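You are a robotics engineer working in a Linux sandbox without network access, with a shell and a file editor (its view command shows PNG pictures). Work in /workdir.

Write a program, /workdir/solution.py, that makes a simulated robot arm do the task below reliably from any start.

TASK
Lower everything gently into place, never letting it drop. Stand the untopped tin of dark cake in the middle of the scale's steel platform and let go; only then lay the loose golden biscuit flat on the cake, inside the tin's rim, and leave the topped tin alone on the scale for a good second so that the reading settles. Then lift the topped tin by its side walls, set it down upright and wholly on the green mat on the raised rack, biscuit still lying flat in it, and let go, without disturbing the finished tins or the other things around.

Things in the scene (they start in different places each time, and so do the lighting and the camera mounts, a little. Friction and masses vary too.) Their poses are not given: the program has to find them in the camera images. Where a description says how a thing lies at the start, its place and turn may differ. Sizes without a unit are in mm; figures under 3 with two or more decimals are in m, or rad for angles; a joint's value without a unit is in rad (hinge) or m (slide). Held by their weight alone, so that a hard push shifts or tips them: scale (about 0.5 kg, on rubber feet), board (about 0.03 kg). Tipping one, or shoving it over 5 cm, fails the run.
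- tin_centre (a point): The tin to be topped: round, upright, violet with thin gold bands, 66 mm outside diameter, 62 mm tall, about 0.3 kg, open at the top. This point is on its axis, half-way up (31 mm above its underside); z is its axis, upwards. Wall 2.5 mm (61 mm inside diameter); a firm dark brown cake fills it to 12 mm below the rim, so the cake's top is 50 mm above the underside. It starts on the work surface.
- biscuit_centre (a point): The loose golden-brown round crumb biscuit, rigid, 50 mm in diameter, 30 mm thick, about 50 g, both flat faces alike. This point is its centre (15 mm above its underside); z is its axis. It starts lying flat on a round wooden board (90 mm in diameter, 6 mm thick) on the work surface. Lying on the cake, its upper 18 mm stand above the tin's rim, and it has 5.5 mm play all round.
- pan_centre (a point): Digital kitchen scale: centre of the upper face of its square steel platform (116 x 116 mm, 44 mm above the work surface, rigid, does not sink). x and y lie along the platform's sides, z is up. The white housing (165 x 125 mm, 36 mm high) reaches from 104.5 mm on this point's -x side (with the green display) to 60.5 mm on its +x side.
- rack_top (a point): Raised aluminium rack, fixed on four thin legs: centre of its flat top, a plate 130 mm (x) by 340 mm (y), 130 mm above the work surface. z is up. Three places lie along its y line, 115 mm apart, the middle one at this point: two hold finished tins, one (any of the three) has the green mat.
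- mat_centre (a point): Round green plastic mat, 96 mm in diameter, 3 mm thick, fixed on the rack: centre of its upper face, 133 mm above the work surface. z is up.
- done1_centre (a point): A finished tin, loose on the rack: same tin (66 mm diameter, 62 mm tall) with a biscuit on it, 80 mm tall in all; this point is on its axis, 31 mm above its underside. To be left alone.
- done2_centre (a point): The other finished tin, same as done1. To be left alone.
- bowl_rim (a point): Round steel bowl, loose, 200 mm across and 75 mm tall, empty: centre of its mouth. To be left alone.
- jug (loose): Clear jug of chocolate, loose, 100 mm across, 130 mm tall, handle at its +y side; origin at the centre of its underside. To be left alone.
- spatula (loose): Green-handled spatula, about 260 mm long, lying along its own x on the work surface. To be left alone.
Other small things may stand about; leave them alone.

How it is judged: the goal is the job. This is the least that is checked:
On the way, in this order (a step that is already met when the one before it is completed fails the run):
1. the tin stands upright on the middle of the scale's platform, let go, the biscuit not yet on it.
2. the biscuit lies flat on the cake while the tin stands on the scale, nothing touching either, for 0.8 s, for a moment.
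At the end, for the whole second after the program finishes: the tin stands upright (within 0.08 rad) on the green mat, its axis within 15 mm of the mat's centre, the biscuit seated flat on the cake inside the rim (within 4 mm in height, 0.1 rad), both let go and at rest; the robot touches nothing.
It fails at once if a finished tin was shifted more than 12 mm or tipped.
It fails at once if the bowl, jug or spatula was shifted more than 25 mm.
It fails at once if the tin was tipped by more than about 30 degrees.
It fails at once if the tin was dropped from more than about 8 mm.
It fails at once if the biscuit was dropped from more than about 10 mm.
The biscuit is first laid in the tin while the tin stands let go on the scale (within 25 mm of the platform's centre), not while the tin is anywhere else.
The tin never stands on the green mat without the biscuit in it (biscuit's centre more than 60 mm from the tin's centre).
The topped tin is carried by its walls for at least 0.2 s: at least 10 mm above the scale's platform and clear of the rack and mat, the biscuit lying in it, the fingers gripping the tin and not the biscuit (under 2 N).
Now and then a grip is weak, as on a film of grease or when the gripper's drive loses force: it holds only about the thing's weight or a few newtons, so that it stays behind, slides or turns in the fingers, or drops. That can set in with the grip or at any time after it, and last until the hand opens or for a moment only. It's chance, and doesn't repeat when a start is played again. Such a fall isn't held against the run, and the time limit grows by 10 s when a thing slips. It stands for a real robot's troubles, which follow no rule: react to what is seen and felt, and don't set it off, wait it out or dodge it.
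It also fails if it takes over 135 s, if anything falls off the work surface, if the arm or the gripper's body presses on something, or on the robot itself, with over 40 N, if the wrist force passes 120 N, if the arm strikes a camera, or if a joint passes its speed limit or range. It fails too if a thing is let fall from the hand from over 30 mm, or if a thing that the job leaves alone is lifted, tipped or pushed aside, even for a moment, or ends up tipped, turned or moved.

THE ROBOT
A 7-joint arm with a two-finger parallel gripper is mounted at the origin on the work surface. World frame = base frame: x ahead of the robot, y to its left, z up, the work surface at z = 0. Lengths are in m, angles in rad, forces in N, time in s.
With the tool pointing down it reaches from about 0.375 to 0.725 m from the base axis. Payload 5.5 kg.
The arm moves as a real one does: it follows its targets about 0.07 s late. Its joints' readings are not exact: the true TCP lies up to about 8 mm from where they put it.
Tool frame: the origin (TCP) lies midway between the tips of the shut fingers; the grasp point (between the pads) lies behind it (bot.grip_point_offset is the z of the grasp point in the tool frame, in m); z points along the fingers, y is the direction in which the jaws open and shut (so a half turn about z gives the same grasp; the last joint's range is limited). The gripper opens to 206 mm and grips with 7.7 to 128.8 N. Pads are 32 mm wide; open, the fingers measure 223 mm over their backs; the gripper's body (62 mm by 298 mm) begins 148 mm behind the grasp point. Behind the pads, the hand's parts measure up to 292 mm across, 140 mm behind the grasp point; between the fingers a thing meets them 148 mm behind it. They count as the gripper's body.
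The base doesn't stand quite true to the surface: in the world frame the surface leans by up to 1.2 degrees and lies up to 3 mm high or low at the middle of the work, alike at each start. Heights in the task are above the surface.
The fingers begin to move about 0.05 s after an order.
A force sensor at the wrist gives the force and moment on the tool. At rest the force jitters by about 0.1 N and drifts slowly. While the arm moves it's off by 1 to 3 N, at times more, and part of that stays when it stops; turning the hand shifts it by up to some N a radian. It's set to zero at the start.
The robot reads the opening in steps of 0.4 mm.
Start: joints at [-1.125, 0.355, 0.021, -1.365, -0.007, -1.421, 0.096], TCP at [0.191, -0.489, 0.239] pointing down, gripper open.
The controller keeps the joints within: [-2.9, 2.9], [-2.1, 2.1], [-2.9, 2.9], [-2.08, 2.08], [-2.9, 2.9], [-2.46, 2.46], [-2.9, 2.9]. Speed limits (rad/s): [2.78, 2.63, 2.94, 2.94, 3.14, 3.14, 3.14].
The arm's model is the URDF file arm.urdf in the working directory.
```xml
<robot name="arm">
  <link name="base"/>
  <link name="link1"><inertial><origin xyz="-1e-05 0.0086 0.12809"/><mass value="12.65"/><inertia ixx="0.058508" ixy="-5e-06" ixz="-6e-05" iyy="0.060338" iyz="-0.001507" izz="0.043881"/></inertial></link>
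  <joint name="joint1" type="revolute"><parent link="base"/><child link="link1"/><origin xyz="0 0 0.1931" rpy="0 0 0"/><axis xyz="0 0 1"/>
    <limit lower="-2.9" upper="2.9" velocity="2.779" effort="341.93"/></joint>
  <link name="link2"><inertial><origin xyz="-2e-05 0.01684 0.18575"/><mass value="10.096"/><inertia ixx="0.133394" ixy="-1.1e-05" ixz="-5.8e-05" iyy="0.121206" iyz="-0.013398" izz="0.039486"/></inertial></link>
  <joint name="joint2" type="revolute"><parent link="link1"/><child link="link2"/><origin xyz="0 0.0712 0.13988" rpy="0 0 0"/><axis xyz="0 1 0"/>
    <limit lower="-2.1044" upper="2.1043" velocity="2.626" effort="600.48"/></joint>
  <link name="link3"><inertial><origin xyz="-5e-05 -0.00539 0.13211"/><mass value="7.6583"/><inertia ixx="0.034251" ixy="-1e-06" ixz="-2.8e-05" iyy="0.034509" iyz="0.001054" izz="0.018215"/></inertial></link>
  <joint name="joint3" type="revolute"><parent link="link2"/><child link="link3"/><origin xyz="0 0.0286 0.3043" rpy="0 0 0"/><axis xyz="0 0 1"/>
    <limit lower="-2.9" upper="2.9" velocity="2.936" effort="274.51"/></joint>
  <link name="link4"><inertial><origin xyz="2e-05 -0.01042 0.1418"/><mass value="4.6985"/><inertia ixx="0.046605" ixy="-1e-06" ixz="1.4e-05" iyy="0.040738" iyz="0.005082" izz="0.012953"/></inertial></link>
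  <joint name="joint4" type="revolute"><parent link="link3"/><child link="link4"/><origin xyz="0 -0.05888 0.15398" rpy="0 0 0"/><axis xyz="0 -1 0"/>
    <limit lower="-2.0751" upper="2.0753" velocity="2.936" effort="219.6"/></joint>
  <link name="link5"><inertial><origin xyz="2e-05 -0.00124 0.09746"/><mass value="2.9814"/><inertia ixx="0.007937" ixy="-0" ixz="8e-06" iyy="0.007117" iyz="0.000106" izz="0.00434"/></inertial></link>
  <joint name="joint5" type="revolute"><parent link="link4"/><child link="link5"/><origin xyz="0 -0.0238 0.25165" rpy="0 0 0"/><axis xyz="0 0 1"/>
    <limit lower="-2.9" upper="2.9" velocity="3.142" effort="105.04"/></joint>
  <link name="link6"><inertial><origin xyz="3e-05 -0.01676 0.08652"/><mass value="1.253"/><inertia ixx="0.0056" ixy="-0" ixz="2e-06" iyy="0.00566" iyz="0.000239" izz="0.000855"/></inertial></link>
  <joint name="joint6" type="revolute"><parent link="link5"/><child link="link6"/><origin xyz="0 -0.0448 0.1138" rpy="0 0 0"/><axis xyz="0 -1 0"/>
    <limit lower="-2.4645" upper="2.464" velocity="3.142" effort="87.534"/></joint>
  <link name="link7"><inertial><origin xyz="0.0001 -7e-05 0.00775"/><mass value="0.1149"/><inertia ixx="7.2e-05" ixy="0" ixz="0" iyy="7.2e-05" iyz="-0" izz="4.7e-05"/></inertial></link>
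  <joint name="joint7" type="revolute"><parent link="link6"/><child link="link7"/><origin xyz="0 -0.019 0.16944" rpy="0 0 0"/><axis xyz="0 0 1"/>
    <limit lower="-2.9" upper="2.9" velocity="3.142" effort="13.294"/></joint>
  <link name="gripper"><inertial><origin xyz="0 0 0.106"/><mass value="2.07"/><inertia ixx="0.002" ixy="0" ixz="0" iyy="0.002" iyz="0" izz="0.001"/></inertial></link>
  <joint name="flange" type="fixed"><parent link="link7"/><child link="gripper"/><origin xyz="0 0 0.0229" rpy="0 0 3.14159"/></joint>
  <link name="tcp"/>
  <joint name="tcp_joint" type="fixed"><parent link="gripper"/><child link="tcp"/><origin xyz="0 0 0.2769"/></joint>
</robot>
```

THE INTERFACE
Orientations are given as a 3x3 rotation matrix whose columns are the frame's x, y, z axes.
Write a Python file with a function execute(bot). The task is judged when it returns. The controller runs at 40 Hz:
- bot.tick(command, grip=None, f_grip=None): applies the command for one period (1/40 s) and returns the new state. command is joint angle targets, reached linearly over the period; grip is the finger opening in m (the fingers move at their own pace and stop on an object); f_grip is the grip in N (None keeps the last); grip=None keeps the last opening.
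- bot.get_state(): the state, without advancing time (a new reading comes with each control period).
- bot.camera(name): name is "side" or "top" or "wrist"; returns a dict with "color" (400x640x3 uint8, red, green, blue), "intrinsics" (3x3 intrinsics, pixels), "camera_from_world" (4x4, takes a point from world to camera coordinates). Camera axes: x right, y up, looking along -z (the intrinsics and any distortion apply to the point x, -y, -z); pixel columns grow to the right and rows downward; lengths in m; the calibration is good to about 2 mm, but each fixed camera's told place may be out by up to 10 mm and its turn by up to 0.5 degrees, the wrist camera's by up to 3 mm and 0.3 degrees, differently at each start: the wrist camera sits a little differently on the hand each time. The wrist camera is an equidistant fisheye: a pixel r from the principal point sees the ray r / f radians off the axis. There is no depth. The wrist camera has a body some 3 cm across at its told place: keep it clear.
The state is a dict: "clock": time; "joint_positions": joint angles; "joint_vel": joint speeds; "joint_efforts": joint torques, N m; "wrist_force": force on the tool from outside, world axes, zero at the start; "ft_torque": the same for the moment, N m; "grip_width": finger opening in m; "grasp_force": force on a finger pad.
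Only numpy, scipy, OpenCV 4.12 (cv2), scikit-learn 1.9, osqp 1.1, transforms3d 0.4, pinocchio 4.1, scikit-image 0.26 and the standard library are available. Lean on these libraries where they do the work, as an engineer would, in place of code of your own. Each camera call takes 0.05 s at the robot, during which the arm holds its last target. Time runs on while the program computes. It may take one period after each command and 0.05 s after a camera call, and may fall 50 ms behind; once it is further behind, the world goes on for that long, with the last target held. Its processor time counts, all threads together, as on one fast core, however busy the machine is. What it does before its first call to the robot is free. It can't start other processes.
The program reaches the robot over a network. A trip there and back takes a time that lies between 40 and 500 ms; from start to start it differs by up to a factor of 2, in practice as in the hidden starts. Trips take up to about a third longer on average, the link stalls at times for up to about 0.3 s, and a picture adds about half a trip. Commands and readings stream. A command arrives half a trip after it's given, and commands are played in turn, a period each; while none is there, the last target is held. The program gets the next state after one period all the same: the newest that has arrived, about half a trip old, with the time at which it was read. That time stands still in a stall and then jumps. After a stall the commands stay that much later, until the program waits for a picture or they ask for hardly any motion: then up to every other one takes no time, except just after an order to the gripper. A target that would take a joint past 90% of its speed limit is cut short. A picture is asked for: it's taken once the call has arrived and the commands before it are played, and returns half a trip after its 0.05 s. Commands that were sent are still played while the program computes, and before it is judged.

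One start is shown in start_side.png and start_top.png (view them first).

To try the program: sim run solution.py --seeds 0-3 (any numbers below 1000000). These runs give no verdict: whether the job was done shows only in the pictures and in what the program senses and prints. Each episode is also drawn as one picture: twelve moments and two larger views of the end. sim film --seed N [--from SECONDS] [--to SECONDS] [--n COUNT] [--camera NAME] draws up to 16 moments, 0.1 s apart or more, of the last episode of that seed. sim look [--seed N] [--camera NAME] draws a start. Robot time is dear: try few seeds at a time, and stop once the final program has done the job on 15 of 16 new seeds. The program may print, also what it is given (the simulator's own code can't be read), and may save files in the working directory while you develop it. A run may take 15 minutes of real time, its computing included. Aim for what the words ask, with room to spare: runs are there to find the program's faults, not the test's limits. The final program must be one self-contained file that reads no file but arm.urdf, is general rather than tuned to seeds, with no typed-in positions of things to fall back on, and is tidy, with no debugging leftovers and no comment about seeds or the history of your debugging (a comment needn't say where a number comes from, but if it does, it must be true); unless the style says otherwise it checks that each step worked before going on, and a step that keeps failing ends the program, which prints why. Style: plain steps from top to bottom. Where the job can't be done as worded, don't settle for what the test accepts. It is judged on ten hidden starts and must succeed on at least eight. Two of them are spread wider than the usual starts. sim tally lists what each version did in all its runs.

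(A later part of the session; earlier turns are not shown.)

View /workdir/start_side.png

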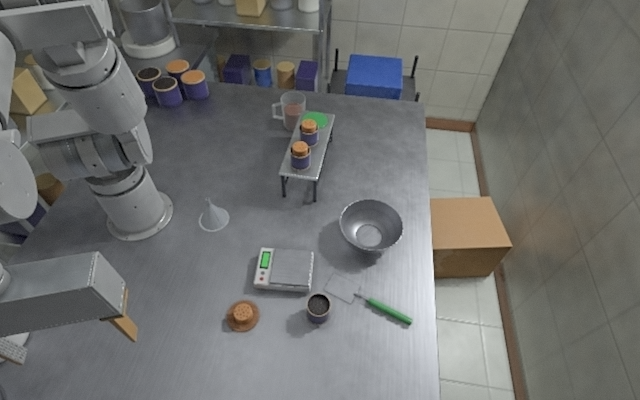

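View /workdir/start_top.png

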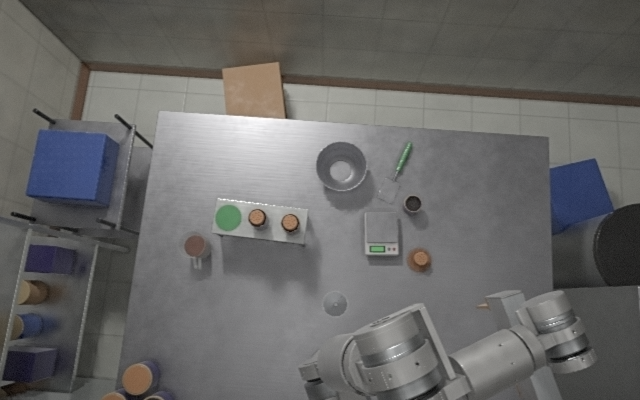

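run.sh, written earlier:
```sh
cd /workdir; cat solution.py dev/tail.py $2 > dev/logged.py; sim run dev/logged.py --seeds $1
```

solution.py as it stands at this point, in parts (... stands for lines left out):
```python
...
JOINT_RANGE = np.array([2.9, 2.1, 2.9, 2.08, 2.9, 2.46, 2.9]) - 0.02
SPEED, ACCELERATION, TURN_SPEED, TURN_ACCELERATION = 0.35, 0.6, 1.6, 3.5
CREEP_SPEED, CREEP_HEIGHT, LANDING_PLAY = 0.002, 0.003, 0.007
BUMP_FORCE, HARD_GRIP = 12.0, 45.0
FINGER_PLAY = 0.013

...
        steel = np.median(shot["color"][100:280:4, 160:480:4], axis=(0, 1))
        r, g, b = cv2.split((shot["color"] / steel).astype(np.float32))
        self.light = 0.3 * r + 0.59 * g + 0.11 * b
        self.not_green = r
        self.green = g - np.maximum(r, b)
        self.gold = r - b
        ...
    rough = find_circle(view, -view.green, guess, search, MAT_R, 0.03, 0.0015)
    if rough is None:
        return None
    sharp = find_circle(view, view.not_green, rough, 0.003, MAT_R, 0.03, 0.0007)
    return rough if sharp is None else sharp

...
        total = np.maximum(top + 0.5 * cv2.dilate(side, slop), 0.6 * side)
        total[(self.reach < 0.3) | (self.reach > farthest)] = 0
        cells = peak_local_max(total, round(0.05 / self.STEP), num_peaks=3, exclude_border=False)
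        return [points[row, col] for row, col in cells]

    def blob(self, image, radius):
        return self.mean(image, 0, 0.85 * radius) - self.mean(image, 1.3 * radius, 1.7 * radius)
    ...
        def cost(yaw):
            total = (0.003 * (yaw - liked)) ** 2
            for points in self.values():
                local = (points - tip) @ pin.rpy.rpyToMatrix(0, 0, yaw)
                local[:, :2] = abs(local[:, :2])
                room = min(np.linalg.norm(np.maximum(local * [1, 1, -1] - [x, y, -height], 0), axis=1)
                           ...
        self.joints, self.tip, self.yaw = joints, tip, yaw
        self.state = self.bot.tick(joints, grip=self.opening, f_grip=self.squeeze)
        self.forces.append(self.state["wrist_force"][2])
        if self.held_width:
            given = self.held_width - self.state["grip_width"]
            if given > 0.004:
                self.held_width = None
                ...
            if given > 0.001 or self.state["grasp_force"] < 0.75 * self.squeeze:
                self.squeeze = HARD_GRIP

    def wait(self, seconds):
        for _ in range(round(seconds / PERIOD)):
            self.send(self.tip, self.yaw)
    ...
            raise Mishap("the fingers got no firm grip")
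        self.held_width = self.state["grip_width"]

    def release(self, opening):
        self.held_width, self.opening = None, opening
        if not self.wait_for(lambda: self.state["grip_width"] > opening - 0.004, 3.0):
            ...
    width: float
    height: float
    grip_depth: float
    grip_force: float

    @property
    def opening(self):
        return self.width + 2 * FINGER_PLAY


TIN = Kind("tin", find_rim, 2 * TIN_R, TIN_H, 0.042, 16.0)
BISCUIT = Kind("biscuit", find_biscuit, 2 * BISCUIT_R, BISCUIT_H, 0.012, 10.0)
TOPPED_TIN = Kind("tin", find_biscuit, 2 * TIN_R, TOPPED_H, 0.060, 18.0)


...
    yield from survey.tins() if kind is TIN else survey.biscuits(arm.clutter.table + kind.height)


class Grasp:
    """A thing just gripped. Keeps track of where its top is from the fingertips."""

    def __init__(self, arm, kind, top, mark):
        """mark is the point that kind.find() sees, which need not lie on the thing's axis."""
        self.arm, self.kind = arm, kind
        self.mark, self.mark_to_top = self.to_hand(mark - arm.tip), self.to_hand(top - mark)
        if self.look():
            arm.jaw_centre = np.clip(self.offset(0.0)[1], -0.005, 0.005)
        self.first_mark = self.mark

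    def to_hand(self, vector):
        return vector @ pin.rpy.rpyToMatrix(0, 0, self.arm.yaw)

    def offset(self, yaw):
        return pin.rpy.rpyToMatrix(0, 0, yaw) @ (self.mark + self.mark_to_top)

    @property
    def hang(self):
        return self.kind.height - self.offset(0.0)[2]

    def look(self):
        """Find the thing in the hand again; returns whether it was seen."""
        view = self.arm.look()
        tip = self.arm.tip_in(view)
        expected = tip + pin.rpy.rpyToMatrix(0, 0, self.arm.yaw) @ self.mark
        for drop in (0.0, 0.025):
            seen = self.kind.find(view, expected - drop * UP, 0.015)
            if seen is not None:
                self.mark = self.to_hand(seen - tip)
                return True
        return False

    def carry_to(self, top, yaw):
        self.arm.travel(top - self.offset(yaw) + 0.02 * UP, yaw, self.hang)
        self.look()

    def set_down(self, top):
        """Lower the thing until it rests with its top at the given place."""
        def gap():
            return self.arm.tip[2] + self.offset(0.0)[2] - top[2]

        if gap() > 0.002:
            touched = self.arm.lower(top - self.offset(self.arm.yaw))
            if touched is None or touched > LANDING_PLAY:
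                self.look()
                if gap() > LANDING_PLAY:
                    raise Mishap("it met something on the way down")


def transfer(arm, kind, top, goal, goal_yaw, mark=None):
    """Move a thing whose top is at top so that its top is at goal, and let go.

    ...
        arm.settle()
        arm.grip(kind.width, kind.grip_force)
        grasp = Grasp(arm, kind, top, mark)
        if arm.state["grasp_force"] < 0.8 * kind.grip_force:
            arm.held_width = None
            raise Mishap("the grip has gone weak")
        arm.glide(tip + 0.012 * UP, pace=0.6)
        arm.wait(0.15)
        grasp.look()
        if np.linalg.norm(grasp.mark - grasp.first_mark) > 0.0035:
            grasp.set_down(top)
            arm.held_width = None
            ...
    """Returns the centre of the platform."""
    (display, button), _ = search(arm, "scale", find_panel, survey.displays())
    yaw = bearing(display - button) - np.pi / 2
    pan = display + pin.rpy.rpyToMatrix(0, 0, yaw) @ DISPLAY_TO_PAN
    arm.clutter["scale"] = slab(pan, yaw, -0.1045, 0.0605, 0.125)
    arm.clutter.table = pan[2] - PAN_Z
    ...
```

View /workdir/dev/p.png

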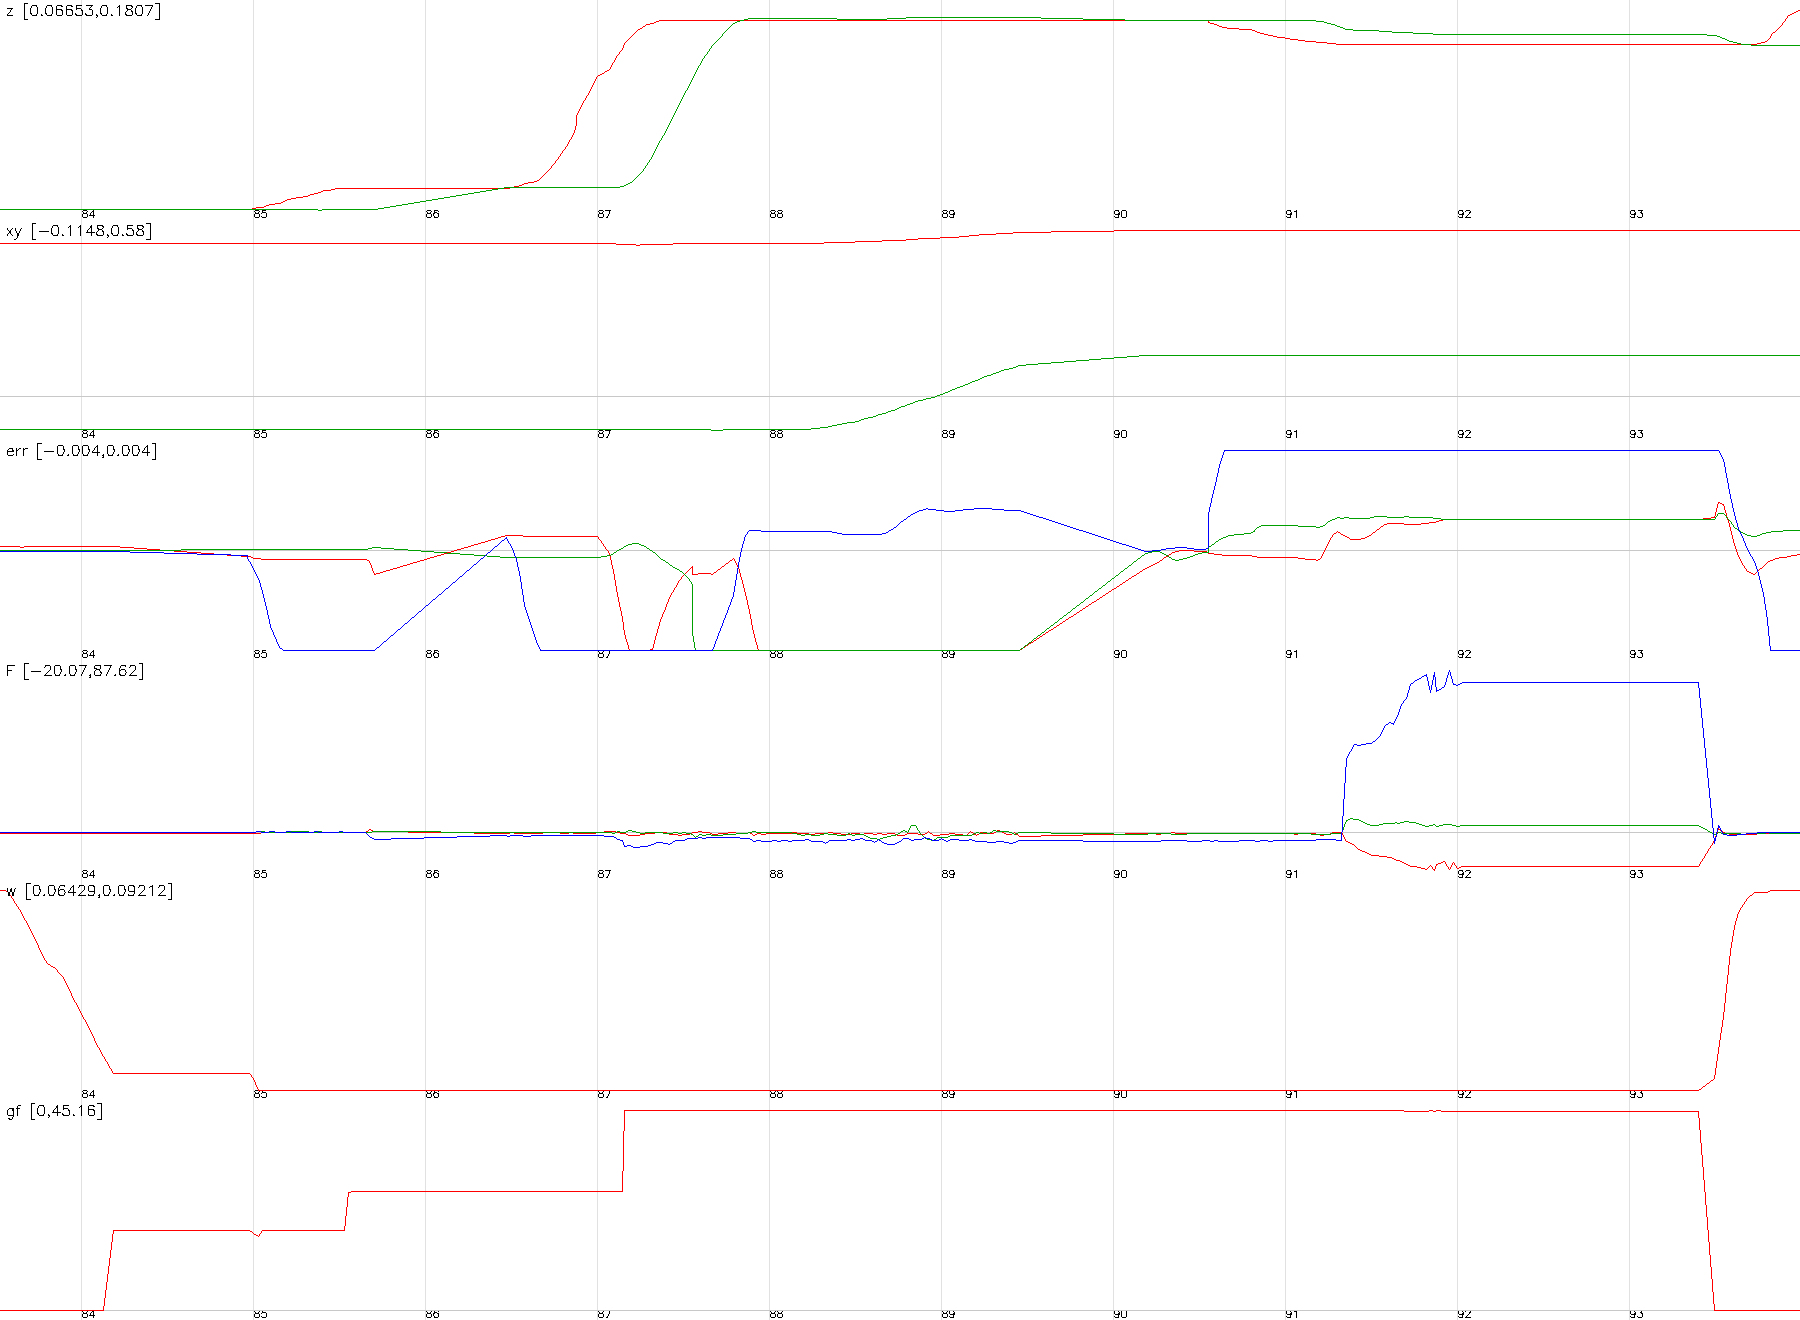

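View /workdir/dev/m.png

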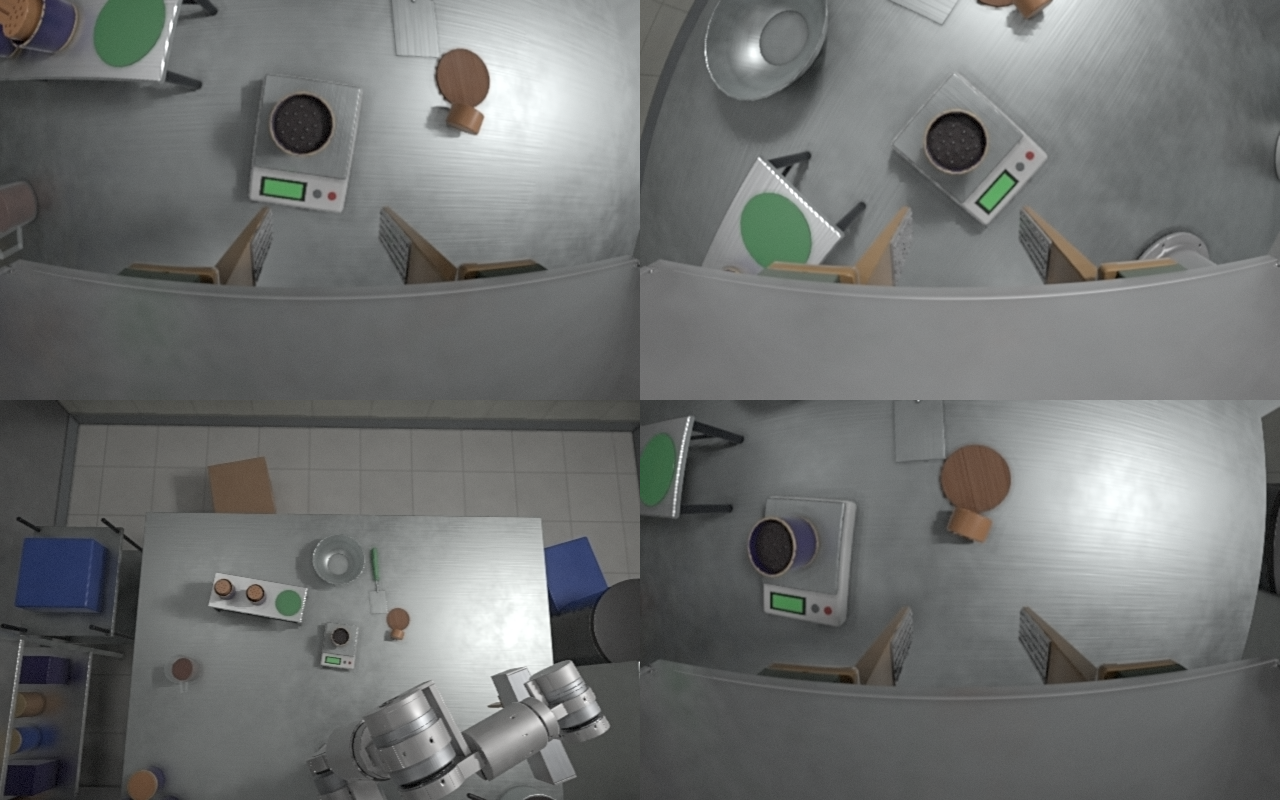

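```bash
cd /workdir; python - <<'E'
exec(open('dev/ed.py').read())
cut('''        if self.held_width:
            given''','''    def wait(self''','''        if self.held_width and self.state["grip_width"] < self.held_width - 0.004:
            self.held_width = None
            raise Mishap("it slipped out of the fingers")

''')
rep("BUMP_FORCE, HARD_GRIP = 12.0, 45.0","BUMP_FORCE = 12.0")
rep('''    def release(self''','''    def grip_has_given(self):
        return (self.state["grasp_force"] < 0.8 * self.squeeze
                or self.state["grip_width"] < self.held_width - 0.0015)

    def release(self''')
rep('if arm.state["grasp_force"] < 0.8 * kind.grip_force:','if arm.grip_has_given():')
rep("if np.linalg.norm(grasp.mark - grasp.first_mark) > 0.0035:","if grasp.has_slid() or arm.grip_has_given():")
cut("class Grasp:","def transfer(",'''class Grasp:
    """A thing just gripped. Keeps track of where it is from the fingertips, turning with the hand."""

    def __init__(self, arm, kind, top, mark):
        """mark is the point that kind.find() sees, which need not lie on the thing's axis."""
        self.arm, self.kind = arm, kind
        self.mark, self.mark_to_top = turned(mark - arm.tip, -arm.yaw), turned(top - mark, -arm.yaw)
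        self.first_mark = None
        if self.look():
            arm.jaw_centre = np.clip(self.offset()[1], -0.005, 0.005)
        self.first_mark = self.mark

    def offset(self, yaw=0.0):
        """From the fingertips to the middle of the thing's top."""
        return turned(self.mark + self.mark_to_top, yaw)

    def look(self):
        """Find the thing in the hand again; returns whether it was seen."""
        view = self.arm.look()
        tip = self.arm.tip_in(view)
        expected = tip + turned(self.mark, self.arm.yaw)
        for drop in (0.0, 0.025):
            seen = self.kind.find(view, expected - drop * UP, 0.015)
            if seen is not None:
                if self.first_mark is not None:  # It can slide down, but not up.
                    seen = view.along_ray(seen, min(seen[2], tip[2] + self.first_mark[2]))
                self.mark = turned(seen - tip, -self.arm.yaw)
                return True
        return False

    def has_slid(self):
        return np.linalg.norm(self.mark - self.first_mark) > 0.0035

    def carry_to(self, top, yaw):
        self.arm.travel(top - self.offset(yaw) + 0.02 * UP, yaw, self.kind.height - self.offset()[2])
        self.look()

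    def set_down(self, top):
        """Lower the thing until it rests with its top at the given place."""
        def gap():
            return self.arm.tip[2] + self.offset()[2] - top[2]

        if gap() > 0.002:
            touched = self.arm.lower(top - self.offset(self.arm.yaw))
            if touched is None or touched > self.kind.early_touch:
                self.look()
                if self.arm.measured_tip()[2] + self.offset()[2] > top[2] + LANDING_PLAY:
                    raise Mishap("it met something on the way down")


''')
rep("    grip_force: float\n","    grip_force: float\n    early_touch: float  # A touch any higher than this above its place is not a landing.\n")
rep("0.042, 16.0)","0.042, 16.0, 0.035)");rep("0.012, 10.0)","0.012, 10.0, LANDING_PLAY)");rep("0.060, 18.0)","0.060, 18.0, 0.035)")
rep('''def at_z(''','''def turned(vector, yaw):
    return vector @ pin.rpy.rpyToMatrix(0, 0, yaw).T


def at_z(''')
rep("local = (points - tip) @ pin.rpy.rpyToMatrix(0, 0, yaw)","local = turned(points - tip, -yaw)")
rep("display + pin.rpy.rpyToMatrix(0, 0, yaw) @ DISPLAY_TO_PAN","display + turned(DISPLAY_TO_PAN, yaw)")
rep("self.not_green = r","self.red_light = r");rep("view.not_green","view.red_light")
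rep('''        return [points[row, col] for row, col in cells]
''','''        if len(cells) == 0:
            raise Failure("the fixed cameras do not show one of the things")
        return [points[row, col] for row, col in cells]
''')
save()
E
cat solution.py; awk 'length>105' solution.py; sh dev/run.sh 20-23
```

```text
"""Weigh a tin of cake, top it with a biscuit and put it on the rack's green mat.

The fixed cameras give rough places. The wrist camera then measures each thing from above, taking
its distance from its known size, and watches it in the hand. Things are set down by feel.
Lengths are in m, angles in rad.
"""
from contextlib import suppress
from dataclasses import dataclass
from typing import Callable

import cv2
import numpy as np
import pinocchio as pin
from scipy import ndimage, optimize
from skimage.feature import peak_local_max

# The things.
TIN_R, BORE_R, TIN_H, CAKE_H = 0.033, 0.0305, 0.062, 0.050
BISCUIT_R, BISCUIT_H, BOARD_H = 0.025, 0.030, 0.006
TOPPED_H = CAKE_H + BISCUIT_H
MAT_R, MAT_Z, RACK_PITCH = 0.048, 0.133, 0.115
BOWL_R, BOWL_H = 0.100, 0.075
PAN_Z = 0.044
# Measured in wrist pictures: the spiral of dimples on the biscuit (as x + iy), and the places
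# of the red button and the platform's centre, from the middle of the scale's display.
DIMPLES = 0.020 * np.sqrt((np.arange(14) + 0.5) / 14) * np.exp(2.4j * np.arange(14))
DISPLAY_Z, DISPLAY_TO_BUTTON, DISPLAY_TO_PAN = 0.037, 0.063, np.array([0.083, -0.018, 0.007])

# The robot.
PERIOD = 1 / 40
JOINT_RANGE = np.array([2.9, 2.1, 2.9, 2.08, 2.9, 2.46, 2.9]) - 0.02
SPEED, ACCELERATION, TURN_SPEED, TURN_ACCELERATION = 0.35, 0.6, 1.6, 3.5
CREEP_SPEED, CREEP_HEIGHT, LANDING_PLAY = 0.002, 0.003, 0.007
BUMP_FORCE = 12.0
FINGER_PLAY = 0.013

ATTEMPTS = 4
UP = np.array([0.0, 0.0, 1.0])


class Failure(Exception):
    """The job cannot go on."""


class Mishap(Exception):
    """This attempt at a step went wrong."""


# ---------------------------------------------------------------------------------- geometry

def flat(z):
    """Complex numbers x + iy as horizontal vectors."""
    z = np.asarray(z)
    return np.stack([z.real, z.imag, np.zeros(z.shape)], axis=-1)


def heading(angle):
    return flat(np.exp(1j * np.asarray(angle)))


def bearing(vector):
    return np.arctan2(vector[1], vector[0])


def turned(vector, yaw):
    return vector @ pin.rpy.rpyToMatrix(0, 0, yaw).T


def at_z(point, z):
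    return np.array([point[0], point[1], z])


def apart(a, b):
    """Horizontal distance."""
    return np.linalg.norm((a - b)[..., :2], axis=-1)


def grid(centre, half, step):
    """A square of points on a horizontal plane; x runs along the columns."""
    axis = step * np.arange(-round(half / step), round(half / step) + 1)
    return centre + flat(axis[None, :] + 1j * axis[:, None])


def disc(centre, radius):
    points = grid(centre, radius, 0.005)
    return points[apart(points, centre) <= radius + 0.002]


def slab(centre, yaw, x_from, x_to, width):
    x, y = np.meshgrid(np.linspace(x_from, x_to, 25), np.linspace(-width / 2, width / 2, 25))
    return centre + flat((x + 1j * y).ravel() * np.exp(1j * yaw))


def annulus(inner, outer, step):
    distance = apart(grid(np.zeros(3), outer, step), np.zeros(3))
    return ((distance >= inner) & (distance <= outer)).astype(np.uint8)


# ------------------------------------------------------------------------------------ vision

class View:
    """One picture, as colour channels relative to the grey of the steel work surface."""

    def __init__(self, shot, fisheye):
        self.fisheye = fisheye
        self.intrinsics, self.pose = shot["intrinsics"], shot["camera_from_world"]
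        self.eye = np.linalg.inv(self.pose)[:3, 3]
        steel = np.median(shot["color"][100:280:4, 160:480:4], axis=(0, 1))
        r, g, b = cv2.split((shot["color"] / steel).astype(np.float32))
        self.light = 0.3 * r + 0.59 * g + 0.11 * b
        self.red_light = r
        self.green = g - np.maximum(r, b)
        self.gold = r - b
        self.red = r - 2 * g + b

    def project(self, points):
        p = (points @ self.pose[:3, :3].T + self.pose[:3, 3]) * [1, -1, -1]
        if self.fisheye:
            r = np.linalg.norm(p[..., :2], axis=-1, keepdims=True) + 1e-12
            xy = p[..., :2] / r * np.arctan2(r, p[..., 2:])
        else:
            xy = p[..., :2] / p[..., 2:]
        return xy * np.diag(self.intrinsics)[:2] + self.intrinsics[:2, 2]

    def sample(self, channel, points):
        """The channel's values where a 2-D array of world points appears."""
        pixels = self.project(points).astype(np.float32)
        return cv2.remap(channel, pixels, None, cv2.INTER_CUBIC, borderMode=cv2.BORDER_REPLICATE)

    def along_ray(self, points, z):
        """Slide points along their lines of sight to the height z."""
        rays = points - self.eye
        return self.eye + rays * (z - self.eye[2]) / rays[..., 2:]


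def find_circle(view, channel, guess, search, radius, contrast, roughness):
    """Centre of a horizontal circle across which the channel rises outwards, or None."""
    step = 0.001
    points = grid(guess, search + radius + 0.008, step)
    dy, dx = np.gradient(cv2.GaussianBlur(view.sample(channel, points), (0, 0), 1.0))
    strength = np.hypot(dx, dy) + contrast / 3
    best_vote, centre = -np.inf, guess
    for seen_radius in radius * np.linspace(0.92, 1.08, 5):
        offsets = grid(np.zeros(3), seen_radius + 2 * step, step)
        distance = apart(offsets, np.zeros(3)) + 1e-9
        band = np.maximum(0, 1 - abs(distance - seen_radius) / step)
        kernel = offsets * (band / band.sum() / distance)[..., None]
        votes = (cv2.filter2D(dx / strength, -1, kernel[..., 0])
                 + cv2.filter2D(dy / strength, -1, kernel[..., 1]))
        votes[apart(points, guess) > search] = -1
        if votes.max() > best_vote:
            best_vote = votes.max()
            seen = points.reshape(-1, 3)[votes.argmax()]
            centre = view.eye + (seen - view.eye) * radius / seen_radius

    spokes = heading(np.radians(np.arange(0, 360, 4)))
    for reach in (0.004, 0.003):
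        radii = radius + np.arange(-reach, reach, 0.0001)
        profiles = view.sample(channel, centre + spokes[:, None] * radii[:, None])
        slopes = ndimage.gaussian_filter1d(profiles, 5, axis=1, order=1)
        sharp = slopes.max(axis=1) > contrast / 25
        if sharp.mean() < 0.5:
            return None
        edge = (centre + spokes * radii[slopes.argmax(axis=1), None])[sharp]
        fit = optimize.least_squares(lambda c: apart(view.along_ray(edge, c[2]), c) - radius,
                                     centre, loss="cauchy", f_scale=roughness / 2, x_scale=0.001)
        centre = fit.x
    return centre if np.sum(abs(fit.fun) < roughness) >= len(spokes) / 2 else None


def find_rim(view, guess, search):
    """Centre of the tin's rim: where the dark inside meets the bright lip."""
    return find_circle(view, view.light, guess, search, BORE_R, 0.10, 0.0006)


def find_mat(view, guess, search):
    rough = find_circle(view, -view.green, guess, search, MAT_R, 0.03, 0.0015)
    if rough is None:
        return None
    sharp = find_circle(view, view.red_light, rough, 0.003, MAT_R, 0.03, 0.0007)
    return rough if sharp is None else sharp


def find_dimpled_face(view, guess, search):
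    """Centre of the biscuit's dimpled face, or None."""
    step, slack = 0.0005, 5
    points = grid(guess, search + BISCUIT_R, step)
    pits = ndimage.gaussian_laplace(np.log(np.maximum(view.sample(view.light, points), 0.02)), 2.4)
    golden = (view.sample(view.gold, points) > 0.06).astype(int)
    cells = peak_local_max(pits, slack, threshold_abs=0.0015, labels=golden, num_peaks=150)
    if len(cells) < 10:
        return None
    elsewhere = np.ones(pits.shape, np.uint8)
    elsewhere[tuple(cells.T)] = 0
    gap = np.minimum(cv2.distanceTransform(elsewhere, cv2.DIST_L2, 3), slack)

    # Try the pattern's first dimple on every pit, in every turn, at three sizes.
    patterns = np.exp(1j * np.radians(np.arange(0, 360, 3)))[:, None] * DIMPLES
    sizes = np.array([0.93, 1.0, 1.07])[:, None, None]
    spots = cells[:, 1] + 1j * cells[:, 0]
    trials = spots[:, None, None, None] + sizes * (patterns - patterns[:, :1]) / step
    misses = ndimage.map_coordinates(gap, [trials.imag, trials.real], order=0, cval=slack).mean(-1)
    best = np.unravel_index(misses.argmin(), misses.shape)
    if misses[best] > 0.4 * slack:
        return None
    distances = abs(trials[best][:, None] - spots)
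    matched = distances.min(axis=1) < slack
    rows, cols = cells[distances.argmin(axis=1)[matched]].T

    def vertex(d_row, d_col):
        before, after = pits[rows - d_row, cols - d_col], pits[rows + d_row, cols + d_col]
        bend = np.minimum(before - 2 * pits[rows, cols] + after, -1e-9)
        return np.clip((before - after) / (2 * bend), -1, 1)

    seen = points[rows, cols] + step * flat(vertex(0, 1) + 1j * vertex(1, 0))
    pattern = patterns[best[2]][matched]
    fit = optimize.least_squares(
        lambda x: (view.along_ray(seen, x[2]) - x[:3] - flat(pattern * np.exp(1j * x[3]))).ravel()
        / (view.eye[2] - x[2]),
        np.append((seen - flat(pattern)).mean(axis=0), 0.0),
        loss="soft_l1", f_scale=0.001, x_scale=[0.001, 0.001, 0.001, 0.05])
    errors = np.linalg.norm(fit.fun.reshape(-1, 3), axis=1) * (view.eye[2] - fit.x[2])
    return fit.x[:3] if np.sum(errors < 0.0009) >= 10 else None


def find_biscuit(view, guess, search):
    """Centre of the biscuit's upper face, or None.

    With the plain face up there is only the outline, too soft to give the height: the guess's is kept.
    """
    face = find_dimpled_face(view, guess, search)
    if face is not None:
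        return face
    outline = find_circle(view, -view.gold, guess, search, BISCUIT_R, 0.08, 0.0015)
    if outline is None or abs(outline[2] - guess[2]) > 0.025:
        return None
    if np.percentile(view.sample(view.gold, disc(outline, 0.7 * BISCUIT_R)[None]), 10) < 0.15:
        return None
    return view.along_ray(outline, guess[2])


def find_panel(view, guess, search):
    """Centres of the scale's green display and of its red button, or None."""
    step = 0.001

    def spot(channel, centre, half):
        points = grid(centre, half, step)
        values = view.sample(channel, points)
        near = np.where(apart(points, centre) < 0.7 * half, values, 0)
        labels, _ = ndimage.label(values > near.max() / 2)
        return points[labels == labels.flat[near.argmax()]], near.max()

    display, greenness = spot(view.green, guess, search + 0.03)
    if greenness < 0.06 or not 0.0005 < len(display) * step ** 2 < 0.0015:
        return None
    middle = display.mean(axis=0)
    along = np.linalg.svd(display - middle, full_matrices=False)[2][0] * DISPLAY_TO_BUTTON
    button, redness = max((spot(view.red, middle + side * along, 0.016) for side in (1, -1)),
                          key=lambda found: found[1])
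    if redness < 0.06:
        return None

    # Colour is blurrier than brightness, so finish on the centres of symmetry in brightness.
    def mirror_centre(start, offsets):
        def asymmetry(x):
            centre = start + x[0] * np.eye(3)[0] + x[1] * np.eye(3)[1]
            pixels = view.project(centre + np.array([offsets, -offsets]))
            here, opposite = ndimage.map_coordinates(view.light, pixels[..., ::-1].transpose(2, 0, 1), order=1)
            return np.log((here + 0.1) / (opposite + 0.1)) - offsets[:, :2] @ x[2:]
        fit = optimize.least_squares(asymmetry, np.zeros(4), loss="soft_l1", f_scale=0.05,
                                     x_scale=[0.001, 0.001, 1, 1])
        return start + np.append(fit.x[:2], 0)

    origin = np.zeros(3)
    around_button = grid(origin, 0.006, 0.0005).reshape(-1, 3)
    panel = np.array([mirror_centre(middle, slab(origin, bearing(along), 0.018, 0.031, 0.028)),
                      mirror_centre(button.mean(axis=0), around_button)])
    return view.eye + (panel - view.eye) * DISPLAY_TO_BUTTON / apart(*panel)


class Survey:
    """Rough places, from the two fixed cameras, of things within the arm's reach."""

    STEP = 0.003

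    def __init__(self, arm):
        self.views, self.clutter = [arm.look("top"), arm.look("side")], arm.clutter
        points = grid(np.zeros(3), 0.9, self.STEP)
        self.points = points[points[:, 0, 1] ** 2 < 0.7 ** 2][:, points[0, :, 0] > 0.25]
        self.reach = apart(self.points, np.zeros(3))

    def mean(self, image, inner, outer):
        kernel = annulus(inner, outer, self.STEP)
        return cv2.filter2D(image, -1, kernel / kernel.sum())

    def candidates(self, score, z, skip=(), farthest=0.82):
        """The best peaks of score(view, points) on a plane, counting both cameras' evidence."""
        points = self.points + z * UP
        top, side = (np.maximum(score(view, points), 0) for view in self.views)
        for finished in skip:
            for view, scores in zip(self.views, (top, side)):
                for drop in (0.01, 0.05):
                    scores[apart(view.along_ray(points, finished[2] - drop), finished) < 0.06] = 0
        slop = annulus(0, 0.03, self.STEP)
        total = np.maximum(top + 0.5 * cv2.dilate(side, slop), 0.6 * side)
        total[(self.reach < 0.3) | (self.reach > farthest)] = 0
        cells = peak_local_max(total, round(0.05 / self.STEP), num_peaks=3, exclude_border=False)
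        if len(cells) == 0:
            raise Failure("the fixed cameras do not show one of the things")
        return [points[row, col] for row, col in cells]

    def blob(self, image, radius):
        return self.mean(image, 0, 0.85 * radius) - self.mean(image, 1.3 * radius, 1.7 * radius)

    def mats(self):
        return self.candidates(
            lambda view, points: self.blob(np.clip(view.sample(view.green, points), 0, 0.1), MAT_R),
            MAT_Z)

    def displays(self):
        def lone_green_spot(view, points):
            green = self.mean(np.clip(view.sample(view.green, points), 0, 0.3), 0, 0.007)
            return green - cv2.dilate(green, annulus(0.042, 0.052, self.STEP))
        return self.candidates(lone_green_spot, DISPLAY_Z)

    def tins(self):
        return self.candidates(
            lambda view, points: self.blob(-np.log(view.sample(view.light, points) + 0.3), BORE_R),
            TIN_H, self.clutter.finished)

    def biscuits(self, z):
        def golden(view, points):
            return self.mean(view.sample(view.gold - np.maximum(view.red, 0), points), 0, BISCUIT_R)
        return self.candidates(golden, z, self.clutter.finished)

    def bowl(self):
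        def round_edge(view, points):
            light = cv2.GaussianBlur(view.sample(view.light, points), (0, 0), 1.0)
            dy, dx = np.gradient(light)
            doubled = (dx + 1j * dy) ** 2 / (dx ** 2 + dy ** 2 + 0.01 ** 2)
            rim = annulus(BOWL_R - 0.006, BOWL_R + 0.003, self.STEP)
            offsets = grid(np.zeros(3), BOWL_R + 0.003, self.STEP)
            kernel = rim / rim.sum() * np.exp(2j * np.arctan2(offsets[..., 1], offsets[..., 0]))
            return (cv2.filter2D(doubled.real, -1, kernel.real)
                    + cv2.filter2D(doubled.imag, -1, kernel.imag))
        return self.candidates(round_edge, BOWL_H, farthest=1.0)[0]
< truncated lines 347-648 >
...return True
        return False

    def has_slid(self):
        return np.linalg.norm(self.mark - self.first_mark) > 0.0035

    def carry_to(self, top, yaw):
        self.arm.travel(top - self.offset(yaw) + 0.02 * UP, yaw, self.kind.height - self.offset()[2])
        self.look()

    def set_down(self, top):
        """Lower the thing until it rests with its top at the given place."""
        def gap():
            return self.arm.tip[2] + self.offset()[2] - top[2]

        if gap() > 0.002:
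            touched = self.arm.lower(top - self.offset(self.arm.yaw))
            if touched is None or touched > self.kind.early_touch:
                self.look()
                if self.arm.measured_tip()[2] + self.offset()[2] > top[2] + LANDING_PLAY:
                    raise Mishap("it met something on the way down")


def transfer(arm, kind, top, goal, goal_yaw, mark=None):
    """Move a thing whose top is at top so that its top is at goal, and let go.

    After a mishap, a thing still held is put back. Returns about where the thing now is.
    """
    arm.clutter.pop(kind.name, None)
    mark = top if mark is None else mark
    yaw = arm.clutter.roomiest_yaw(top - kind.grip_depth * UP, kind.opening, arm.yaw)
    arm.opening = kind.opening
    arm.travel(top + 0.02 * UP, yaw)
    arm.wait(0.3)
    view = arm.look()
    closer = kind.find(view, mark, 0.015)
    if closer is not None:
        shift = view.along_ray(closer, (2 * closer[2] + mark[2]) / 3) - mark
        top, mark = top + shift, mark + shift
    tip = top - kind.grip_depth * UP - arm.jaw_centre * heading(yaw + np.pi / 2)
    left_at = top
    try:
        arm.glide(tip, pace=0.7)
        arm.settle()
        arm.grip(kind.width, kind.grip_force)
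        grasp = Grasp(arm, kind, top, mark)
        if arm.grip_has_given():
            arm.held_width = None
            raise Mishap("the grip has gone weak")
        arm.glide(tip + 0.012 * UP, pace=0.6)
        arm.wait(0.15)
        grasp.look()
        if grasp.has_slid() or arm.grip_has_given():
            grasp.set_down(top)
            arm.held_width = None
            raise Mishap("it slides in the fingers")
        left_at = None
        grasp.carry_to(goal, goal_yaw)
        grasp.set_down(goal)
        left_at = goal
    except Mishap as mishap:
        print(f"{kind.name}: {mishap}")
        if arm.held_width:
            with suppress(Mishap):
                grasp.carry_to(top, yaw)
                grasp.set_down(top)
                left_at = top
            if arm.held_width and left_at is None:
                raise Failure(f"the {kind.name} can be neither set down nor put back") from mishap
    if left_at is None:
        hand = arm.measured_tip()
        left_at = at_z(hand, arm.clutter.ground(hand) + kind.height)
    arm.release(kind.opening)
    arm.glide(at_z(arm.tip, max(arm.tip[2], left_at[2] + 0.03)))
    return left_at


def tin_around(above, biscuit):
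    """The rim of the tin in which this biscuit lies seated on the cake, or None."""
    rim_z = biscuit[2] - (TOPPED_H - TIN_H)
    rim = find_rim(above, at_z(biscuit, rim_z), 0.01)
    if rim is None:
        return None
    rim = above.along_ray(rim, rim_z)
    return rim if apart(rim, biscuit) < BORE_R - BISCUIT_R + 0.0015 else None


# ----------------------------------------------------------------------------------- the job

def find_scale(arm, survey):
    """Returns the centre of the platform."""
    (display, button), _ = search(arm, "scale", find_panel, survey.displays())
    yaw = bearing(display - button) - np.pi / 2
    pan = display + turned(DISPLAY_TO_PAN, yaw)
    arm.clutter["scale"] = slab(pan, yaw, -0.1045, 0.0605, 0.125)
    arm.clutter.table = pan[2] - PAN_Z
    return pan


def find_rack(arm, survey):
    """Returns the centre of the mat, and the yaw that keeps the fingers from the finished tins."""
    guesses = survey.mats()
    to_finished = survey.finished_tins(guesses[0])
    along = arm.clutter.add_rack(guesses[0], to_finished)
    yaw = bearing(guesses[0]) + (along - bearing(guesses[0]) + np.pi / 2) % np.pi - np.pi / 2
    mat, _ = search(arm, "mat", find_mat, guesses[:1], yaw)
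    arm.clutter.add_rack(mat, to_finished)
    return mat, yaw


def stand_tin_on_scale(arm, guesses, pan, yaw):
    """Returns the centre of the tin's rim."""
    goal = pan + TIN_H * UP
    rim, _ = search(arm, "tin", find_rim, guesses)
    for _ in range(ATTEMPTS):
        left_at = transfer(arm, TIN, rim, goal, yaw)
        rim, above = search(arm, "tin", find_rim, whereabouts(arm, TIN, left_at), yaw)
        if apart(rim, goal) < 0.008 and abs(rim[2] - goal[2]) < 0.012:
            return above.along_ray(rim, goal[2])
    raise Failure("the tin does not come to stand in the middle of the scale")


def lay_biscuit_in_tin(arm, guesses, rim):
    """Returns the centres of the tin's rim and of the biscuit's upper face.

    The hand lays the biscuit turned as it was when it saw the rim, so the camera's errors cancel.
    """
    arm.clutter["tin"], yaw = disc(rim, TIN_R), arm.yaw
    biscuit, _ = search(arm, "biscuit", find_biscuit, guesses)
    for _ in range(ATTEMPTS):
        goal = rim + (TOPPED_H - TIN_H) * UP
        left_at = transfer(arm, BISCUIT, biscuit, goal, yaw)
        biscuit, above = search(arm, "biscuit", find_biscuit, whereabouts(arm, BISCUIT, left_at), yaw)
        around = tin_around(above, biscuit)
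        if around is not None and abs(biscuit[2] - goal[2]) < 0.006:
            return around, biscuit
        seen, above = measure(arm, find_rim, rim, yaw)
        if seen is not None:
            rim = above.along_ray(seen, rim[2])
            arm.clutter["tin"] = disc(rim, TIN_R)
    raise Failure("the biscuit does not come to lie flat on the cake")


def stand_tin_on_mat(arm, rim, biscuit, mat, yaw):
    goal = mat + TOPPED_H * UP
    for _ in range(ATTEMPTS):
        left_at = transfer(arm, TOPPED_TIN, at_z(rim, biscuit[2]), goal, yaw, mark=biscuit)
        biscuit, above = search(arm, "topped tin", find_biscuit,
                                whereabouts(arm, TOPPED_TIN, left_at), arm.yaw)
        rim = tin_around(above, biscuit)
        if rim is None:
            raise Failure("the biscuit no longer lies in the tin")
        if apart(rim, mat) < 0.009 and abs(biscuit[2] - goal[2]) < 0.008:
            return
    raise Failure("the tin does not come to stand on the mat")


def execute(bot):
    cv2.setNumThreads(1)
    arm = Arm(bot)
    try:
        survey = Survey(arm)
        arm.clutter["bowl"] = disc(survey.bowl(), BOWL_R)
        arm.clutter["spatula"] = survey.green_things()
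        rough_mat = survey.mats()[0]
        arm.clutter.add_rack(rough_mat, survey.finished_tins(rough_mat))

        pan = find_scale(arm, survey)
        mat, rack_yaw = find_rack(arm, survey)
        tins, biscuits = survey.tins(), survey.biscuits(arm.clutter.table + BOARD_H + BISCUIT_H)
        arm.clutter["biscuit"] = disc(biscuits[0], BISCUIT_R + 0.01)
        scale_yaw = arm.clutter.roomiest_yaw(pan + (TIN_H - TIN.grip_depth) * UP, TIN.opening,
                                             bearing(pan))

        rim = stand_tin_on_scale(arm, tins, pan, scale_yaw)
        rim, biscuit = lay_biscuit_in_tin(arm, biscuits, rim)
        arm.wait(1.0)  # The scale's reading settles.
        stand_tin_on_mat(arm, rim, biscuit, mat, rack_yaw)
        print("done: the topped tin stands on the mat")
    except (Failure, Mishap) as reason:
        print(f"stopped: {reason}")
            here, opposite = ndimage.map_coordinates(view.light, pixels[..., ::-1].transpose(2, 0, 1), order=1)
seed 20: ran (73.08 s, 0.34 s of it while the program computed)
  peaks (forces smoothed over 0.04 s; joint_speed as a share of its limit): {'wrist_N': 11.17, 'joint_speed': 0.36}
  printed:
    5.9 measure find_panel guess [ 0.603 -0.093  0.037] yaw -0.15 -> [ 0.6103 -0.079   0.041   0.6008 -0.1413  0.041 ]
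    9.9 measure find_mat guess [0.486 0.351 0.133] yaw 1.62 -> [0.4922 0.3654 0.1319]
    14.5 measure find_rim guess [ 0.582 -0.417  0.062] yaw -0.62 -> [ 0.5866 -0.4034  0.0636]
    20.4   inhand True [ 0.5 -0.3 44. ] w 65.5 f 16.0
    21.9   inhand True [ 1.1 -0.4 43.8] w 65.5 f 16.0
    25.1   inhand True [ 0.4  0.  42.9] w 65.5 f 16.0
    27.8 lower 2.7s touched 2.5 lateral max 0.7
    31.6 measure find_rim guess [ 0.6896 -0.1093  0.11  ] yaw 0.72 -> [ 0.6891 -0.1082  0.1124]
    34.5 measure find_biscuit guess [ 0.429 -0.342  0.04 ] yaw -0.67 -> [ 0.4409 -0.3369  0.0382]
    39.8   inhand True [-0.5  0.5 11.2] w 49.8 f 10.0
    41.1   inhand True [ 0.5  0.4 11.2] w 49.8 f 10.0
    44.8   inhand True [ 1.2  0.3 11.2] w 49.8 f 10.0
    48.0 lower 3.1s touched 2.1 lateral max 1.3
    51.3 measure find_biscuit guess [ 0.6892 -0.1082  0.128 ] yaw 0.72 -> [ 0.6884 -0.1086  0.1324]
    51.3   around (array([ 0.6891, -0.1082,  0.1144]), array([-0.7, -0.3, 18. ]))
    57.5   inhand True [-0.8  1.1 59.9] w 65.5 f 18.0
    59.1   inhand True [-0.7  0.9 59.9] w 65.5 f 17.9
    63.9   inhand True [-0.7  1.  59.9] w 65.5 f 17.9
    67.7 lower 3.8s touched 2.6 lateral max 0.8
    71.4 measure find_biscuit guess [0.4922 0.3654 0.2119] yaw 1.62 -> [0.4917 0.3646 0.2147]
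    71.4   around (array([0.4921, 0.3649, 0.1967]), array([-0.3, -0.2, 18. ]))
    done: the topped tin stands on the mat
    log 078534
seed 21: ran (78.38 s, 0.33 s of it while the program computed)
  peaks (forces smoothed over 0.04 s; joint_speed as a share of its limit): {'wrist_N': 19.37, 'joint_speed': 0.41}
  printed:
    4.5 measure find_panel guess [ 0.366 -0.126  0.037] yaw -0.33 -> [ 0.3626 -0.1378  0.0372  0.3615 -0.2008  0.0372]
    8.6 measure find_mat guess [0.666 0.27  0.133] yaw 1.29 -> [0.6564 0.2631 0.1343]
    12.1 measure find_rim guess [ 0.591 -0.243  0.062] yaw -0.39 -> [ 0.5836 -0.2542  0.0581]
    17.1   inhand True [ 0.8 -0.3 45. ] w 64.3 f 16.0
    18.4   inhand True [ 0.4 -0.3 31.5] w 64.3 f 16.0
    tin: it slides in the fingers
    22.3 measure find_rim guess [ 0.5813 -0.2539  0.0618] yaw -0.34 -> [ 0.5832 -0.2545  0.0621]
    27.1   inhand True [ 0.3 -0.5 43.3] w 64.3 f 16.0
    28.4   inhand True [ 0.8 -0.4 42.8] w 64.3 f 16.0
    31.0   inhand True [ 0.  -0.3 43.3] w 64.3 f 16.0
    35.2 lower 4.3s touched -0.9 lateral max 2.1
    38.9 measure find_rim guess [ 0.4453 -0.1571  0.1062] yaw -0.34 -> [ 0.4469 -0.1568  0.105 ]
    41.3 measure find_biscuit guess [ 0.705  -0.159   0.0362] yaw -0.22 -> [ 0.6988 -0.1722  0.042 ]
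    46.2   inhand True [ 0.7 -0.5 15.2] w 49.8 f 10.0
    47.4   inhand True [ 1.1 -0.5 14.4] w 49.8 f 10.0
    50.6   inhand True [ 0.4 -0.7 15.2] w 49.8 f 10.0
    53.9 lower 3.4s touched 1.6 lateral max 0.4
    57.0 measure find_biscuit guess [ 0.4469 -0.1568  0.1242] yaw -0.34 -> [ 0.4473 -0.1561  0.1281]
    57.0   around (array([ 0.4469, -0.1567,  0.1101]), array([ 0.4,  0.6, 18. ]))
    62.8   inhand True [-1.1  0.4 57.4] w 64.3 f 18.0
    64.1   inhand True [-0.6  0.4 57.2] w 64.3 f 18.0
    68.5   inhand True [-0.8  1.  55.5] w 64.3 f 18.0
    73.5 lower 5.0s touched 0.6 lateral max 0.8
    76.8 measure find_biscuit guess [0.6564 0.2631 0.2143] yaw 1.29 -> [0.6555 0.2651 0.2161]
    76.8   around (array([0.6565, 0.2645, 0.1981]), array([-1.1,  0.6, 18. ]))
    done: the topped tin stands on the mat
    log 055562
seed 22: ran (71.43 s, 0.33 s of it while the program computed)
  peaks (forces smoothed over 0.04 s; joint_speed as a share of its limit): {'wrist_N': 13.25, 'joint_speed': 0.43}
  printed:
    4.7 measure find_panel guess [ 0.429 -0.108  0.037] yaw -0.25 -> [ 0.4421 -0.1059  0.0385  0.4531 -0.1679  0.0385]
    8.9 measure find_mat guess [0.612 0.162 0.133] yaw 1.71 -> [0.6201 0.1638 0.1338]
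    12.6 measure find_rim guess [ 0.648 -0.285  0.062] yaw -0.41 -> [ 0.6586 -0.2818  0.0583]
    17.7   inhand True [ 1.  -0.2 46.6] w 65.5 f 16.0
    18.9   inhand True [ 1.3 -0.3 46.6] w 65.5 f 16.0
    21.8   inhand True [ 0.4 -0.3 43.9] w 65.5 f 16.0
    26.5 lower 4.8s touched -1.5 lateral max 0.6
    30.1 measure find_rim guess [ 0.5269 -0.109   0.1075] yaw 0.15 -> [ 0.5283 -0.1079  0.1048]
    32.4 measure find_biscuit guess [ 0.441  -0.381   0.0375] yaw -0.71 -> [ 0.4575 -0.3889  0.0356]
    37.1   inhand True [ 0.1 -0.9 13.4] w 49.8 f 10.0
    38.4   inhand True [ 1.3 -0.9 13.4] w 49.8 f 10.0
    41.7   inhand True [-0.1 -0.5 13. ] w 49.8 f 10.0
    47.1 lower 5.4s touched -2.6 lateral max 0.6
    50.1 measure find_biscuit guess [ 0.5282 -0.1078  0.1255] yaw 0.15 -> [ 0.5296 -0.1068  0.1258]
    50.1   around (array([ 0.5284, -0.1078,  0.1078]), array([ 1.1,  0.9, 18. ]))
    56.0   inhand True [ 0.5  0.6 59.7] w 65.1 f 18.0
    57.2   inhand True [ 0.5  0.5 58.7] w 65.1 f 18.0
    61.0   inhand True [ 1.2  1.5 58.8] w 65.1 f 18.0
    66.5 lower 5.5s touched -0.9 lateral max 0.4
    69.8 measure find_biscuit guess [0.6201 0.1638 0.2138] yaw 1.71 -> [0.618  0.1662 0.2133]
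    69.8   around (array([0.6196, 0.1648, 0.1953]), array([-1.5,  1.3, 18. ]))
    done: the topped tin stands on the mat
    log 077719
seed 23: ran (72.1 s, 0.35 s of it while the program computed)
  peaks (forces smoothed over 0.04 s; joint_speed as a share of its limit): {'wrist_N': 13.26, 'joint_speed': 0.32}
  printed:
    5.5 measure find_panel guess [ 0.492 -0.021  0.037] yaw -0.04 -> [ 0.4987 -0.0136  0.04    0.5051 -0.0763  0.04  ]
    9.3 measure find_mat guess [0.537 0.408 0.133] yaw 1.33 -> [0.5365 0.4224 0.1327]
    13.8 measure find_rim guess [ 0.39  -0.318  0.062] yaw -0.68 -> [ 0.3955 -0.3166  0.0562]
    19.2   inhand True [ 0.8 -0.6 44.9] w 66.2 f 16.0
    20.5   inhand True [ 1.3 -0.6 44.5] w 66.2 f 16.0
    23.9   inhand True [ 0.6  0.2 44.9] w 66.2 f 16.0
    27.5 lower 3.6s touched 0.6 lateral max 1.1
    31.3 measure find_rim guess [ 0.5831 -0.0231  0.109 ] yaw -0.04 -> [ 0.5846 -0.023   0.1093]
    33.6 measure find_biscuit guess [ 0.609 -0.222  0.039] yaw -0.35 -> [ 0.6191 -0.2155  0.0424]
    38.7   inhand True [-0.2 -0.6 11.9] w 49.8 f 10.0
    40.2   inhand True [ 0.7 -0.6 11.4] w 49.8 f 10.0
    43.3   inhand True [-0.1 -0.3 11.9] w 49.8 f 10.0
    47.5 lower 4.2s touched -0.1 lateral max 0.5
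    50.8 measure find_biscuit guess [ 0.5847 -0.023   0.127 ] yaw -0.04 -> [ 0.586  -0.0224  0.1293]
    50.8   around (array([ 0.5848, -0.0229,  0.1113]), array([ 1.2,  0.5, 18. ]))
    57.0   inhand True [ 0.8  0.5 59.3] w 66.2 f 18.0
    58.3   inhand True [ 1.2  0.5 59. ] w 66.2 f 18.0
    62.7   inhand True [ 1.9  0.8 58.2] w 66.2 f 18.0
    67.0 lower 4.3s touched 1.6 lateral max 0.6
    70.4 measure find_biscuit guess [0.5365 0.4224 0.2127] yaw 1.33 -> [0.536  0.4252 0.2156]
    70.4   around (array([0.5366, 0.4229, 0.1976]), array([-0.6,  2.3, 18. ]))
    done: the topped tin stands on the mat
    log 019472
seed 20 drawn, picture: /workdir/pics/film_22_20.png
seed 21 drawn, picture: /workdir/pics/film_22_21.png
seed 22 drawn, picture: /workdir/pics/film_22_22.png
seed 23 drawn, picture: /workdir/pics/film_22_23.png
4 run
```

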